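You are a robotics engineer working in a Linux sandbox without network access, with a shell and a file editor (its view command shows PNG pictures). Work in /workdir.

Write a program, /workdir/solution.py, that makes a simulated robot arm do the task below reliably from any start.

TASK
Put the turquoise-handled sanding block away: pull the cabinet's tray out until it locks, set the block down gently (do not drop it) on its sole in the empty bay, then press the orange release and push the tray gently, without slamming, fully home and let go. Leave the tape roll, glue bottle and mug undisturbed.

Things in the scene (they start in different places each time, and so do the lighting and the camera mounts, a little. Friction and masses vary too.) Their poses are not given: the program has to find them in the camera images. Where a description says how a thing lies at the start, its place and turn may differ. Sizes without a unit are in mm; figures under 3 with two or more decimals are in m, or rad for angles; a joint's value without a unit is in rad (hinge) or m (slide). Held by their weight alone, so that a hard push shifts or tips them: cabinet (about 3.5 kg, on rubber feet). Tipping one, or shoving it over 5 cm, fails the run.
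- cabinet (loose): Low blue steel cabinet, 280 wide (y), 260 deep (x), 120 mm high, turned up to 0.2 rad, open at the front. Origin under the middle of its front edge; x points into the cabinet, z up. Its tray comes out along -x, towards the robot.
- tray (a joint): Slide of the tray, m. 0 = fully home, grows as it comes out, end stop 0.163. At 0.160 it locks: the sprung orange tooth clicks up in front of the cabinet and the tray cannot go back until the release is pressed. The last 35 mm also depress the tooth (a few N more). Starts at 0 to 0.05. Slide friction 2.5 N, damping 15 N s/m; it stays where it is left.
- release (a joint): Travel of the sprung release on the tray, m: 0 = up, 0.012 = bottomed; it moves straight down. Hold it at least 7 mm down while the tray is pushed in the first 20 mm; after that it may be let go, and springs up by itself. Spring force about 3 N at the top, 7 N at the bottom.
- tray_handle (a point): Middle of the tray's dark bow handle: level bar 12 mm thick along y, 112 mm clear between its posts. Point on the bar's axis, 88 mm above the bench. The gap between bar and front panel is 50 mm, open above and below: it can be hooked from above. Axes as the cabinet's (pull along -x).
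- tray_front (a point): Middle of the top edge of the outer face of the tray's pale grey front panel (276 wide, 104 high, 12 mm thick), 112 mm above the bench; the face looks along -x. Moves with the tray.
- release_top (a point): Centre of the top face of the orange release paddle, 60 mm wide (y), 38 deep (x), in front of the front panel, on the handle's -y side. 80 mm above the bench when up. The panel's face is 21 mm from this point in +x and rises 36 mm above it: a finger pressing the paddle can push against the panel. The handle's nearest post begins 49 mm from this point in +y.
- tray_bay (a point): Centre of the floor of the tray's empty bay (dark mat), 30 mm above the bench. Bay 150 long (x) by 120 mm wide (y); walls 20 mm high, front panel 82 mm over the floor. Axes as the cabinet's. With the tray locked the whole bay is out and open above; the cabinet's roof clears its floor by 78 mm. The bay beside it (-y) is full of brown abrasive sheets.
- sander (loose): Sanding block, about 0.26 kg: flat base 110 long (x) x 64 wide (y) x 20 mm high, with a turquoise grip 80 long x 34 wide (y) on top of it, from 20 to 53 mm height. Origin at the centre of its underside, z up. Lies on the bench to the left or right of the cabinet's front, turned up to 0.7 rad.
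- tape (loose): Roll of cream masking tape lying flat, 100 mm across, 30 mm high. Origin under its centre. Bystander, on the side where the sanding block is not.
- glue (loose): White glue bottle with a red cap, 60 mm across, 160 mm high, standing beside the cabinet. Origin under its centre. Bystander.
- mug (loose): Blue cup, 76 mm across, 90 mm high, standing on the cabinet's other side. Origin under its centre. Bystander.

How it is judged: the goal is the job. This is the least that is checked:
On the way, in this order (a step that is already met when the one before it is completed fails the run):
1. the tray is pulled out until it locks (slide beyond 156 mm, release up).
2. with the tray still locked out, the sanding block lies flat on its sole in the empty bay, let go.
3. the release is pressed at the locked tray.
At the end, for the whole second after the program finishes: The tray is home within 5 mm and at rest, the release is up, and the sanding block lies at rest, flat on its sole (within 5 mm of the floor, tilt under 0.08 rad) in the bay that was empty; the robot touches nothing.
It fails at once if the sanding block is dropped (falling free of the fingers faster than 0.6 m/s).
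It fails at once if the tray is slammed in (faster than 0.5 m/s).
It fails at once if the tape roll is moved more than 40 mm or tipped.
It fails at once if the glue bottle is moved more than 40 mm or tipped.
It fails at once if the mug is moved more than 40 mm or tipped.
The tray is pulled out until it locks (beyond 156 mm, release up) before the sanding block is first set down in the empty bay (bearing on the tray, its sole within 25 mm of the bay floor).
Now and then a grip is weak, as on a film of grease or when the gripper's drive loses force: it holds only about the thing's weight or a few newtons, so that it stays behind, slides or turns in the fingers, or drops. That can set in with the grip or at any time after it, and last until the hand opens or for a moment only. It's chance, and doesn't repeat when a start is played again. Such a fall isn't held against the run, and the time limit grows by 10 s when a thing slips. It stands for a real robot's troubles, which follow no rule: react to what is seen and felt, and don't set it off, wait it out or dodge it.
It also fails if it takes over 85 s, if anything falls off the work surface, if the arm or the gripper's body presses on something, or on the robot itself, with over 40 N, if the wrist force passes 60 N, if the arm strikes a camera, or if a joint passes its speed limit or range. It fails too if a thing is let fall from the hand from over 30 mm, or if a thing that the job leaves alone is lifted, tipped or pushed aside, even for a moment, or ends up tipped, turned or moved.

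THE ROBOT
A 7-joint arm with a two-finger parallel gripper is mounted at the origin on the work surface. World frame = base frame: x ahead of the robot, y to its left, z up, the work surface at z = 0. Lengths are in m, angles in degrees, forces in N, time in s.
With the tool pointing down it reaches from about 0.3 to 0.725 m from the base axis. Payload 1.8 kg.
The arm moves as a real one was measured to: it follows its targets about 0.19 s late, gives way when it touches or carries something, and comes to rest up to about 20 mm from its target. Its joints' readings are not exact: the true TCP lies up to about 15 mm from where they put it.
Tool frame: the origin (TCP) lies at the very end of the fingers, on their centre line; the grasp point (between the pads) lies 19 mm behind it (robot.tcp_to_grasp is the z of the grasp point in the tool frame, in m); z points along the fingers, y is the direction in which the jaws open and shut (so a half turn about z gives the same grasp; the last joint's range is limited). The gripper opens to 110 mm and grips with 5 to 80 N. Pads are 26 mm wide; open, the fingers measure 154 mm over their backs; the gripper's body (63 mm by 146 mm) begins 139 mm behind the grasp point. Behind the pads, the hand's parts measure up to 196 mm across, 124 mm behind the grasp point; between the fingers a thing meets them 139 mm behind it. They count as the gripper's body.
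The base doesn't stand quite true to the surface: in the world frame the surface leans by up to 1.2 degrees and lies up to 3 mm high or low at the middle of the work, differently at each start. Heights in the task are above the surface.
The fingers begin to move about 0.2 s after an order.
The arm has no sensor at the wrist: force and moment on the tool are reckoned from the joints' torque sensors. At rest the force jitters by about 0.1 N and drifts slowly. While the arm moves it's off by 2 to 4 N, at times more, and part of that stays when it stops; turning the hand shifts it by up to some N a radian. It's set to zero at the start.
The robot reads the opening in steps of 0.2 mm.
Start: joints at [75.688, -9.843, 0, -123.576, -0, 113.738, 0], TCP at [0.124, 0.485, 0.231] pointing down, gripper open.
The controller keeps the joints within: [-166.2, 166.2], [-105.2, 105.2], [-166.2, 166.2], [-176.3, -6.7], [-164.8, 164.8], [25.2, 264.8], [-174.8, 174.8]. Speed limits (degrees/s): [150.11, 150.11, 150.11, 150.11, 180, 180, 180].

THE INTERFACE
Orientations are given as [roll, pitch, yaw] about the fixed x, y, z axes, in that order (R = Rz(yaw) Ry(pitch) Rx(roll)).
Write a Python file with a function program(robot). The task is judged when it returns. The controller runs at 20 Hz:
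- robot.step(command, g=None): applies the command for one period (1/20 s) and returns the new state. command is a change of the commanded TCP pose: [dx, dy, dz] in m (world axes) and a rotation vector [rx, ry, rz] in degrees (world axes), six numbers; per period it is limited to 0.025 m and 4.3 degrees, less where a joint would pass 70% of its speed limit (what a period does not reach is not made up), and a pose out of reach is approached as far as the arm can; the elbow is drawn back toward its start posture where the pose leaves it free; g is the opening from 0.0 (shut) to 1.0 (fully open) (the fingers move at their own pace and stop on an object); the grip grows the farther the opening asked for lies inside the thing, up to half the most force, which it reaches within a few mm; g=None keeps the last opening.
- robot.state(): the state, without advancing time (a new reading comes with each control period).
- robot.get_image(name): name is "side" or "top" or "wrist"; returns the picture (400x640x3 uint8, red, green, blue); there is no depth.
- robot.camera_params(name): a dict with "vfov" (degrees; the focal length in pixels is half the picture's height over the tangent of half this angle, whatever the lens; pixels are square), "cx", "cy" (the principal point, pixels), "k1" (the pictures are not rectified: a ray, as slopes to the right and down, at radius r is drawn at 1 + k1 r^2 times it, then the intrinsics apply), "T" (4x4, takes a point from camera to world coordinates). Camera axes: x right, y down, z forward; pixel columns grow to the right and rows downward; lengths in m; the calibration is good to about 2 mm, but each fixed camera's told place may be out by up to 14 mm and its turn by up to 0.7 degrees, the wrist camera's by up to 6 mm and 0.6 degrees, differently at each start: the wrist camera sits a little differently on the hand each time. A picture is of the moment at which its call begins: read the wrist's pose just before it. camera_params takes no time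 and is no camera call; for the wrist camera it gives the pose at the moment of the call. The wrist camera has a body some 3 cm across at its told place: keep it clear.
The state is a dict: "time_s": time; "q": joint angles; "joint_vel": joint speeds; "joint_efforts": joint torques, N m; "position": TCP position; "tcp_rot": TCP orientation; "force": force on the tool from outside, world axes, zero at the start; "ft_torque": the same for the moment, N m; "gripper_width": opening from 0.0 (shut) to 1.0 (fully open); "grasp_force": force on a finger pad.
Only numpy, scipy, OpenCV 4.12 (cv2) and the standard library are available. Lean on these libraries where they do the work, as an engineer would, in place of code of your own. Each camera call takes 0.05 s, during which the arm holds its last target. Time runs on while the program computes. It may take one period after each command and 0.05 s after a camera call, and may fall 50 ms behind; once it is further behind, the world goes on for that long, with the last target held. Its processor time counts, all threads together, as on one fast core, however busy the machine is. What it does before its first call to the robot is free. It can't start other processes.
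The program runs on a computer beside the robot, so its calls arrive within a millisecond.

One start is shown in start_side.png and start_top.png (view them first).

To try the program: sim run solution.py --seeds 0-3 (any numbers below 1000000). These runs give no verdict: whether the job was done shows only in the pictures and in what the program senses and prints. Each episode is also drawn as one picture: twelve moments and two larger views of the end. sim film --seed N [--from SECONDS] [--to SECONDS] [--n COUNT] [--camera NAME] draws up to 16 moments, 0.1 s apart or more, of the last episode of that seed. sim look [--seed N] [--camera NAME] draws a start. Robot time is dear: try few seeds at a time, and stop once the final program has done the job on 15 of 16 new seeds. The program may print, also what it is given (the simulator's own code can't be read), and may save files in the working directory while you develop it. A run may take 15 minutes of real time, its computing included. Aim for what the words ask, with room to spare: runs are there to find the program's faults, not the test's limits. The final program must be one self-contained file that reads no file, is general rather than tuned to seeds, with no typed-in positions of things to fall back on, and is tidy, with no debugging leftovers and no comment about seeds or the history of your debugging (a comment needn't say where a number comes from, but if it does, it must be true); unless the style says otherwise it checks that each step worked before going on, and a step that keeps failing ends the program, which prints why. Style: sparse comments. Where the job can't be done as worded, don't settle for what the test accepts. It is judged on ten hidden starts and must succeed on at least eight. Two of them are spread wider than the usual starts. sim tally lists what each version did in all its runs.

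View /workdir/start_side.png

View /workdir/start_top.png

```bash
cd /workdir; ls -la; sim --help; sim run --help; sim look --help; nproc; python3 -V
```

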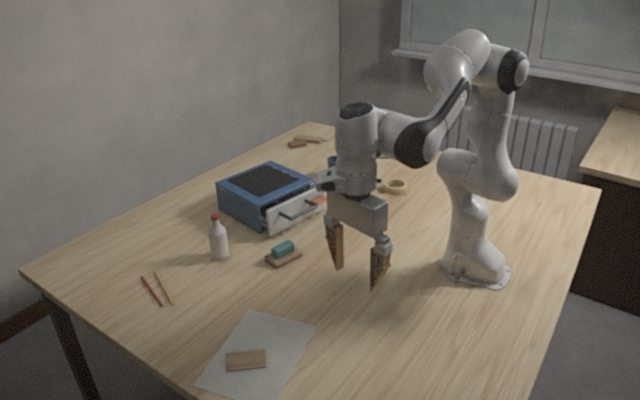

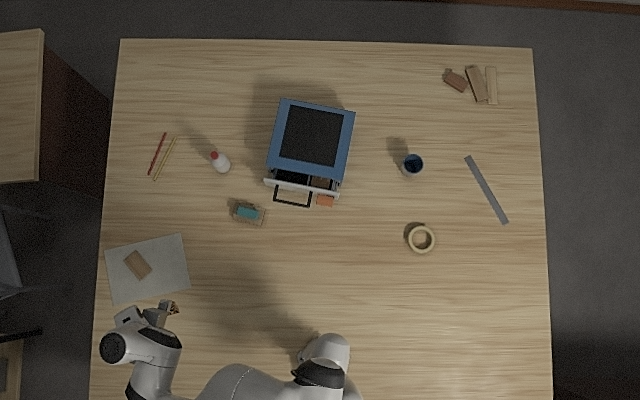

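```text
total 696
drwxr-xr-x  3 agent agent   4096 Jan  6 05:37 .
drwxr-xr-x 23 root  root    4096 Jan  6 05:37 ..
drwxr-xr-x  2 agent agent   4096 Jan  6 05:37 pics
-rw-r--r--  1 agent agent 326461 Jan  1  1970 start_side.png
-rw-r--r--  1 agent agent 371065 Jan  1  1970 start_top.png
usage: sim [-h] {run,look,film,tally} ...

positional arguments:
  {run,look,film,tally}

options:
  -h, --help            show this help message and exit
usage: sim run [-h] [--seeds SEEDS] [--film] program

positional arguments:
  program

options:
  -h, --help     show this help message and exit
  --seeds SEEDS
  --film
usage: sim look [-h] [--seed SEED] [--camera CAMERA]

options:
  -h, --help       show this help message and exit
  --seed SEED
  --camera CAMERA
4
Python 3.13.15
```

```bash
cd /workdir; for s in 1 2 3 4 5 6; do sim look --seed $s --camera top; done; sim look --seed 1 --camera wrist; ls pics; sim tally; python3 -c "import cv2,scipy;print(cv2.__version__,scipy.__version__)"; python3 -c "import matplotlib"
```

```text
picture: /workdir/pics/look_1.png
picture: /workdir/pics/look_2.png
picture: /workdir/pics/look_3.png
picture: /workdir/pics/look_4.png
picture: /workdir/pics/look_5.png
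picture: /workdir/pics/look_6.png
picture: /workdir/pics/look_7.png
look_1.png
look_2.png
look_3.png
look_4.png
look_5.png
look_6.png
look_7.png
no runs yet
4.12.0 1.16.1
Traceback (most recent call last):
  File "<string>", line 1, in <module>
    import matplotlib
ModuleNotFoundError: No module named 'matplotlib'
```

```bash
cd /workdir; python3 -c "
import cv2,numpy as np
a=[cv2.imread(f'pics/look_{i}.png') for i in range(1,8)]
print([x.shape for x in a])
cv2.imwrite('m.png',np.vstack([np.hstack(a[0:2]),np.hstack(a[2:4]),np.hstack(a[4:6])]))"
```

View /workdir/m.png

View /workdir/pics/look_7.png

```text
[(400, 640, 3), (400, 640, 3), (400, 640, 3), (400, 640, 3), (400, 640, 3), (400, 640, 3), (400, 640, 3)]
```

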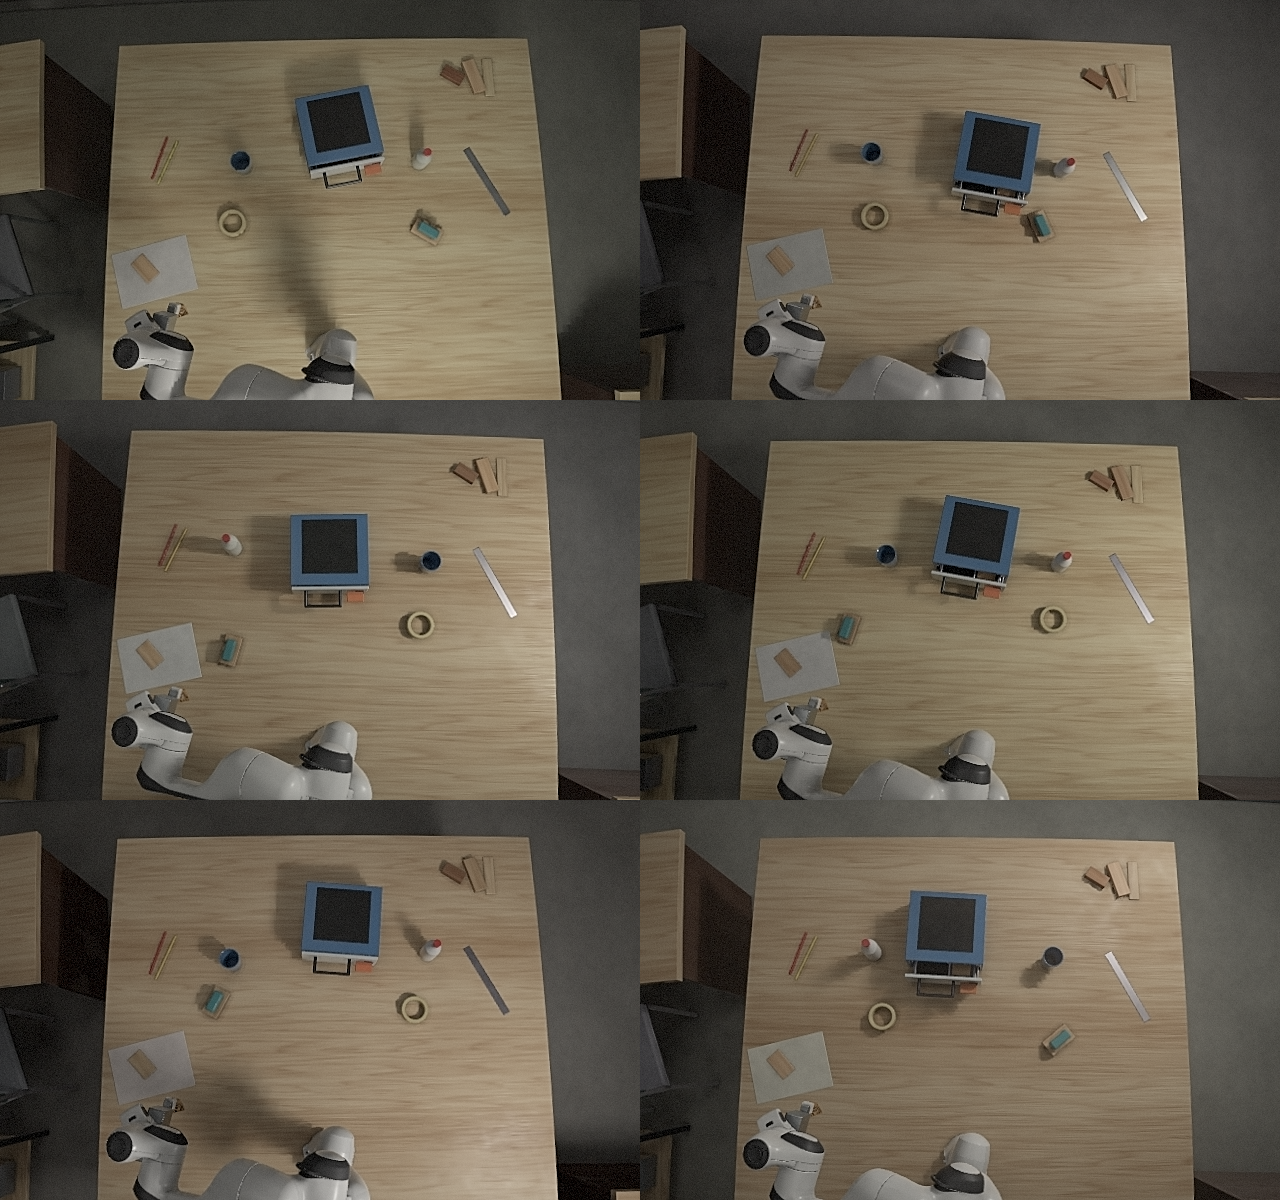

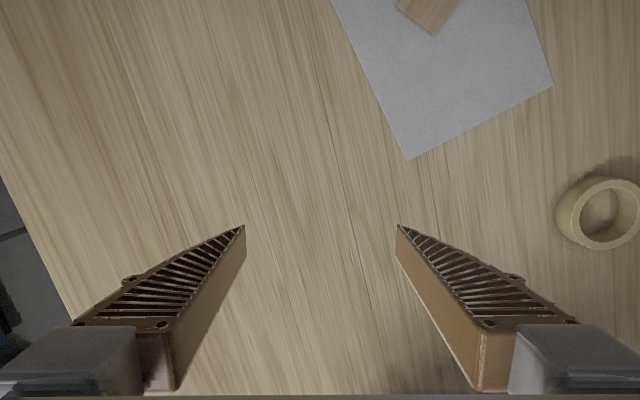

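```bash
cd /workdir; mkdir -p d; cat > probe.py <<'E'
import numpy as np, cv2, pickle, time
from scipy.spatial.transform import Rotation as Rot
def program(robot):
    s=robot.state(); print(s, robot.tcp_to_grasp)
    D=[]
    def snap(n):
        c=robot.camera_params(n); s=robot.state(); D.append((n,c,s,robot.get_image(n)))
    for n in ('top','side','wrist'):
        print(n,robot.camera_params(n)); snap(n)
    cur=[np.array(s['position']),Rot.from_euler('xyz',s['tcp_rot'],degrees=True)]
    def go(p,yaw,T,g=None):
        R=Rot.from_euler('xyz',[180,0,yaw],degrees=True)
        dp=np.array(p)-cur[0]; dr=(R*cur[1].inv()).as_rotvec(degrees=True)
        n=int(T*20); u=np.linspace(0,1,n+1); u=np.diff(u*u*(3-2*u))
        for k in u: s=robot.step(np.r_[dp*k,dr*k],g)
        for i in range(20):
            s=robot.step(np.zeros(6),g)
            if i%4==3: print(i,np.round((np.array(s['position'])-p)*1000,1),np.round(s['tcp_rot'],2),np.round(s['force'],2),s['gripper_width'])
        print(np.round(s['q'],1))
        cur[:]=[np.array(p),R]; snap('wrist')
    go([.42,.2,.25],0,2.5)
    go([.45,0,.25],0,1.5)
    go([.5,0,.17],0,1,0.)
    go([.42,-.2,.25],0,1.5,.5)
    go([.42,0,.2],90,2,1)
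    go([.35,0,.2],0,2,1)
    snap('top');snap('side')
    pickle.dump(D,open('d/probe.pkl','wb'))
E
sim run probe.py --seeds 2; python3 -c "
import cv2,numpy as np,pickle
D=pickle.load(open('d/probe.pkl','rb'))
a=[d[3][...,::-1] for d in D[3:]]
cv2.imwrite('m.png',np.vstack([np.hstack(a[i:i+2]) for i in (0,2,4,6)]))"
```

View /workdir/m.png

```text
seed 2: ran (18.35 s)
  peaks (forces smoothed over 0.04 s; joint_speed as a share of its limit): {'wrist_N': 1.01, 'joint_speed': 0.34}
  printed:
    {'time_s': 0.0, 'q': array([ 7.56906078e+01, -9.79436039e+00, -5.84171236e-03, -1.23554265e+02,
           -1.54288019e-03,  1.13756581e+02,  4.73626460e-04]), 'joint_vel': array([ 0.05600173,  0.02993037,  0.05000703, -0.07324441,  0.03075312,
            0.03018759,  0.01735619]), 'joint_efforts': array([-2.22001688e-03, -2.75636304e+01, -1.77398606e-01,  2.50655276e+01,
            7.65959659e-01,  2.62537558e+00,  2.71657736e-03]), 'position': array([0.12368627, 0.4846814 , 0.23091533]), 'tcp_rot': array([1.79999582e+02, 3.32328602e-03, 7.56849992e+01]), 'force': array([0., 0., 0.]), 'ft_torque': array([ 0.00101125,  0.00527576, -0.00287338]), 'grasp_force': 0.0, 'gripper_width': 0.9996380090497737} -0.0189
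    top {'vfov': 47.84752655536591, 'cx': 320.525046108382, 'cy': 196.1708387482211, 'k1': -0.07388696932192454, 'T': array([[ 0.01071623, -0.98706356,  0.15997091,  0.30435648],
           [-0.99993393, -0.01124358, -0.00239172,  0.02497423],
           [ 0.00415942, -0.15993471, -0.98711883,  1.71116307],
           [ 0.        ,  0.        ,  0.        ,  1.        ]])}
    side {'vfov': 44.55734409077581, 'cx': 318.8657900405322, 'cy': 196.29240106680962, 'k1': -0.11169846650945259, 'T': array([[-0.81189522, -0.27538781,  0.51476956, -0.35502965],
           [-0.58368828,  0.40039944, -0.70639103,  1.30224036],
           [-0.01158197, -0.87398046, -0.48582303,  0.9710029 ],
           [ 0.        ,  0.        ,  0.        ,  1.        ]])}
    wrist {'vfov': 64.3983436702577, 'cx': 316.4719339659471, 'cy': 202.25350942847277, 'k1': 0.005617450661081443, 'T': array([[ 9.69059263e-01, -2.39116437e-01, -6.12166228e-02,
             1.35944761e-01],
           [-2.46827946e-01, -9.39115673e-01, -2.39034973e-01,
             5.64638561e-01],
           [-3.32298929e-04,  2.46749028e-01, -9.69079360e-01,
             4.51091808e-01],
           [ 0.00000000e+00,  0.00000000e+00,  0.00000000e+00,
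             1.00000000e+00]])}
    3 [-1.6  1.3 -5.1] [-178.91   -0.22    1.08] [-2.71 -0.89 -0.91] 0.9996380090497737
    7 [-0.7  1.  -5.4] [-179.19   -0.31    0.94] [-2.42 -1.28 -1.53] 0.9996380090497737
    11 [-0.4  0.6 -5.1] [-179.43   -0.46    0.93] [-1.35 -1.76 -0.64] 0.9996380090497737
    15 [ 0.2 -0.5 -4.8] [-179.63   -0.59    0.82] [-0.52 -1.21 -0.42] 0.9996380090497737
    19 [ 0.7 -1.5 -4.8] [-179.84   -0.68    0.73] [-0.45 -1.85  1.  ] 0.9996380090497737
    [  37.   -17.4  -10.6 -129.    -3.6  112.5   27.5]
    3 [ 6.1  3.7 -4.1] [-1.7928e+02 -2.0000e-02 -1.1100e+00] [-2.61 -0.13  1.15] 0.9996380090497737
    7 [ 6.3  3.  -3.3] [-1.7957e+02 -1.3000e-01 -9.4000e-01] [-2.52  0.28  0.13] 0.9996380090497737
    11 [ 6.4  2.4 -2.5] [-179.92   -0.24   -0.82] [-2.2  -0.66  1.28] 0.9996380090497737
    15 [ 6.5  0.6 -1.8] [179.77  -0.33  -0.76] [-2.09  0.34  0.64] 0.9996380090497737
    19 [ 6.6 -1.1 -1.2] [179.48  -0.4   -0.7 ] [-0.54  0.35 -0.03] 0.9996380090497737
    [  14.4  -18.9  -12.7 -129.6   -5.   111.5    4.8]
    3 [-6.9 -4.8 -5.1] [178.65   0.65  -0.45] [-1.3  -0.57 -0.21] 0.003800904977375566
    7 [-5.9 -4.9 -4.7] [178.65   0.56  -0.46] [-3.11 -1.42 -0.57] 0.003800904977375566
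    11 [-5.  -4.9 -3.8] [178.66   0.45  -0.47] [-2.54 -1.01 -1.68] 0.003800904977375566
    15 [-5.  -4.9 -3.8] [178.66   0.45  -0.46] [-2.23 -1.4  -1.52] 0.003800904977375566
    19 [-4.9 -4.9 -3.7] [178.66   0.44  -0.46] [-2.61 -1.26 -1.32] 0.003800904977375566
    [   7.6   -7.1   -7.2 -130.2   -2.6  122.7    2.3]
    3 [ 7.3  3.  -7.6] [-179.29   -0.84   -1.07] [-0.97 -1.88 -1.12] 0.49981900452488687
    7 [ 7.   2.9 -7.2] [-179.46   -0.77   -0.93] [-0.47 -1.3  -1.67] 0.49981900452488687
    11 [ 6.9  2.8 -6.7] [-179.72   -0.69   -0.82] [-0.92 -1.61 -1.62] 0.49981900452488687
    15 [ 6.3  1.5 -6.3] [-179.95   -0.63   -0.79] [-1.3  -2.19 -1.57] 0.49981900452488687
    19 [ 5.7  0.3 -5.9] [179.84  -0.57  -0.75] [ 0.27 -1.04 -0.72] 0.49981900452488687
    [ -13.1  -16.4  -11.1 -128.1   -3.3  112.6  -21.7]
    3 [ 1.6 -6.7 -3.2] [-178.65    1.25   88.78] [ 1.4  -1.11 -1.  ] 0.9996380090497737
    7 [ 1.7 -6.6 -3.3] [-178.65    1.22   89.25] [-0.16 -2.32  0.3 ] 0.9996380090497737
    11 [ 1.7 -6.4 -3.2] [-178.65    1.17   89.33] [-0.54 -2.93  0.09] 0.9996380090497737
    15 [ 1.7 -6.1 -3.3] [-178.65    1.14   89.37] [ 0.57 -1.96 -0.16] 0.9996380090497737
    19 [ 1.7 -5.5 -3.2] [-178.65    1.12   89.4 ] [ 1.31 -2.84 -0.81] 0.9996380090497737
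    [   2.6  -20.8   -2.4 -139.2   -2.2  117.1  -88. ]
    3 [ 8.6 -4.3 -3.2] [1.7934e+02 1.7000e-01 1.8200e+00] [-0.5 -0.7  1.1] 0.9996380090497737
    7 [ 8.1 -4.4 -3.4] [1.7932e+02 1.7000e-01 1.1800e+00] [ 1.33 -1.92  0.2 ] 0.9996380090497737
    11 [ 8.1 -4.4 -3.3] [1.7941e+02 1.5000e-01 9.3000e-01] [ 2.06 -1.33 -0.33] 0.9996380090497737
    15 [ 8.  -3.1 -3.2] [1.7973e+02 1.1000e-01 8.0000e-01] [ 0.53 -2.13 -0.36] 0.9996380090497737
    19 [ 8.  -1.3 -3.1] [-1.7996e+02  8.0000e-02  7.3000e-01] [-1.27 -3.76 -0.14] 0.9996380090497737
    [  -8.3  -34.7    7.4 -150.5    4.7  115.9   -5. ]
seed 2 drawn, picture: /workdir/pics/film_1_2.png
1 run
```

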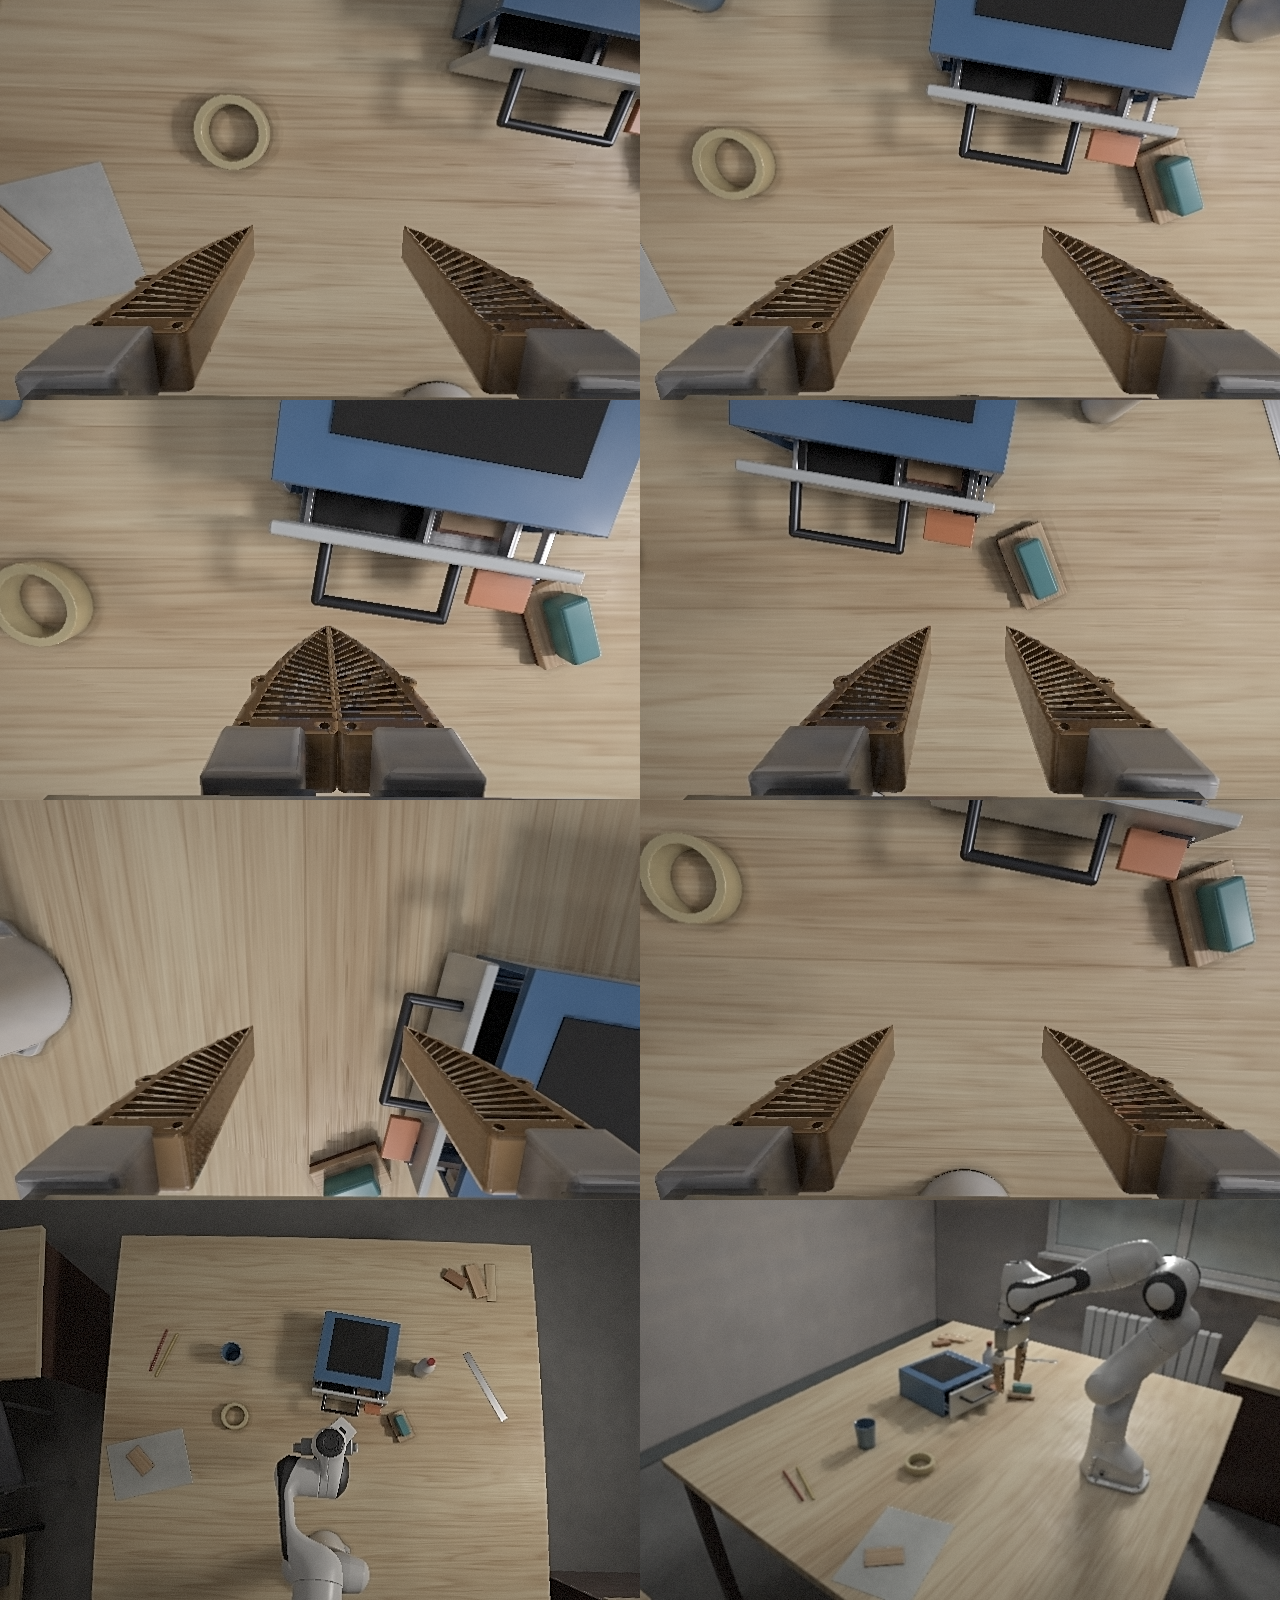

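```bash
cd /workdir; python3 -c "
import cv2,numpy as np,pickle
from scipy.spatial.transform import Rotation as Rot
np.set_printoptions(precision=4,suppress=True)
D=pickle.load(open('d/probe.pkl','rb'))
z=lambda im,x,y,w,h,k:cv2.resize(im[y:y+h,x:x+w,::-1],None,fx=k,fy=k,interpolation=cv2.INTER_CUBIC)
cv2.imwrite('m.png',np.vstack([z(D[5][3],240,0,400,280,3),np.hstack([z(D[6][3],270,100,200,200,3),z(D[0][3],290,100,150,150,4)]),z(D[3][3],230,215,200,50,6)]))
n,c,s,im=D[3]
R=Rot.from_euler('xyz',s['tcp_rot'],degrees=True).as_matrix();H=np.eye(4);H[:3,:3]=R;H[:3,3]=s['position']
X=np.linalg.inv(H)@c['T'];print(X)
f=200/np.tan(np.radians(c['vfov']/2))
for p in ([.013,.055,0],[.013,-.055,0],[-.013,.055,0],[-.013,-.055,0]):
  q=np.linalg.inv(X)@np.r_[p,1];print(q[:2]/q[2]*f+[c['cx'],c['cy']])
for i,pts in ((5,[(300,50),(500,190),(575,230),(400,143),(380,212),(100,100),(450,20),(545,250)]),(0,[(322,160),(372,209),(399,225),(232,153)])):
  h=cv2.cvtColor(cv2.blur(D[i][3],(3,3)),cv2.COLOR_RGB2HSV)
  for x,y in pts: print(D[i][3][y,x],h[y,x])
"
```

View /workdir/m.png

```text
[[ 0.0006 -0.9691 -0.2466  0.0805]
 [ 1.      0.0006 -0.0002 -0.008 ]
 [ 0.0004 -0.2466  0.9691 -0.2202]
 [ 0.      0.      0.      1.    ]]
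[403.4625 217.6189]
[251.5986 217.5206]
[401.0836 251.0463]
[253.3381 250.9474]
[ 75 102 134] [107 110 135]
[195 143 121] [  9  97 194]
[108 145 150] [ 94  71 150]
[168 171 174] [105   9 175]
[45 44 45] [ 0  6 45]
[169 153 130] [ 18  61 168]
[43 43 44] [ 0  0 42]
[98 83 68] [15 80 99]
[53 74 95] [105 112  96]
[133  85  59] [ 11 139 136]
[61 85 83] [87 73 80]
[14 20 28] [108 180  17]
```

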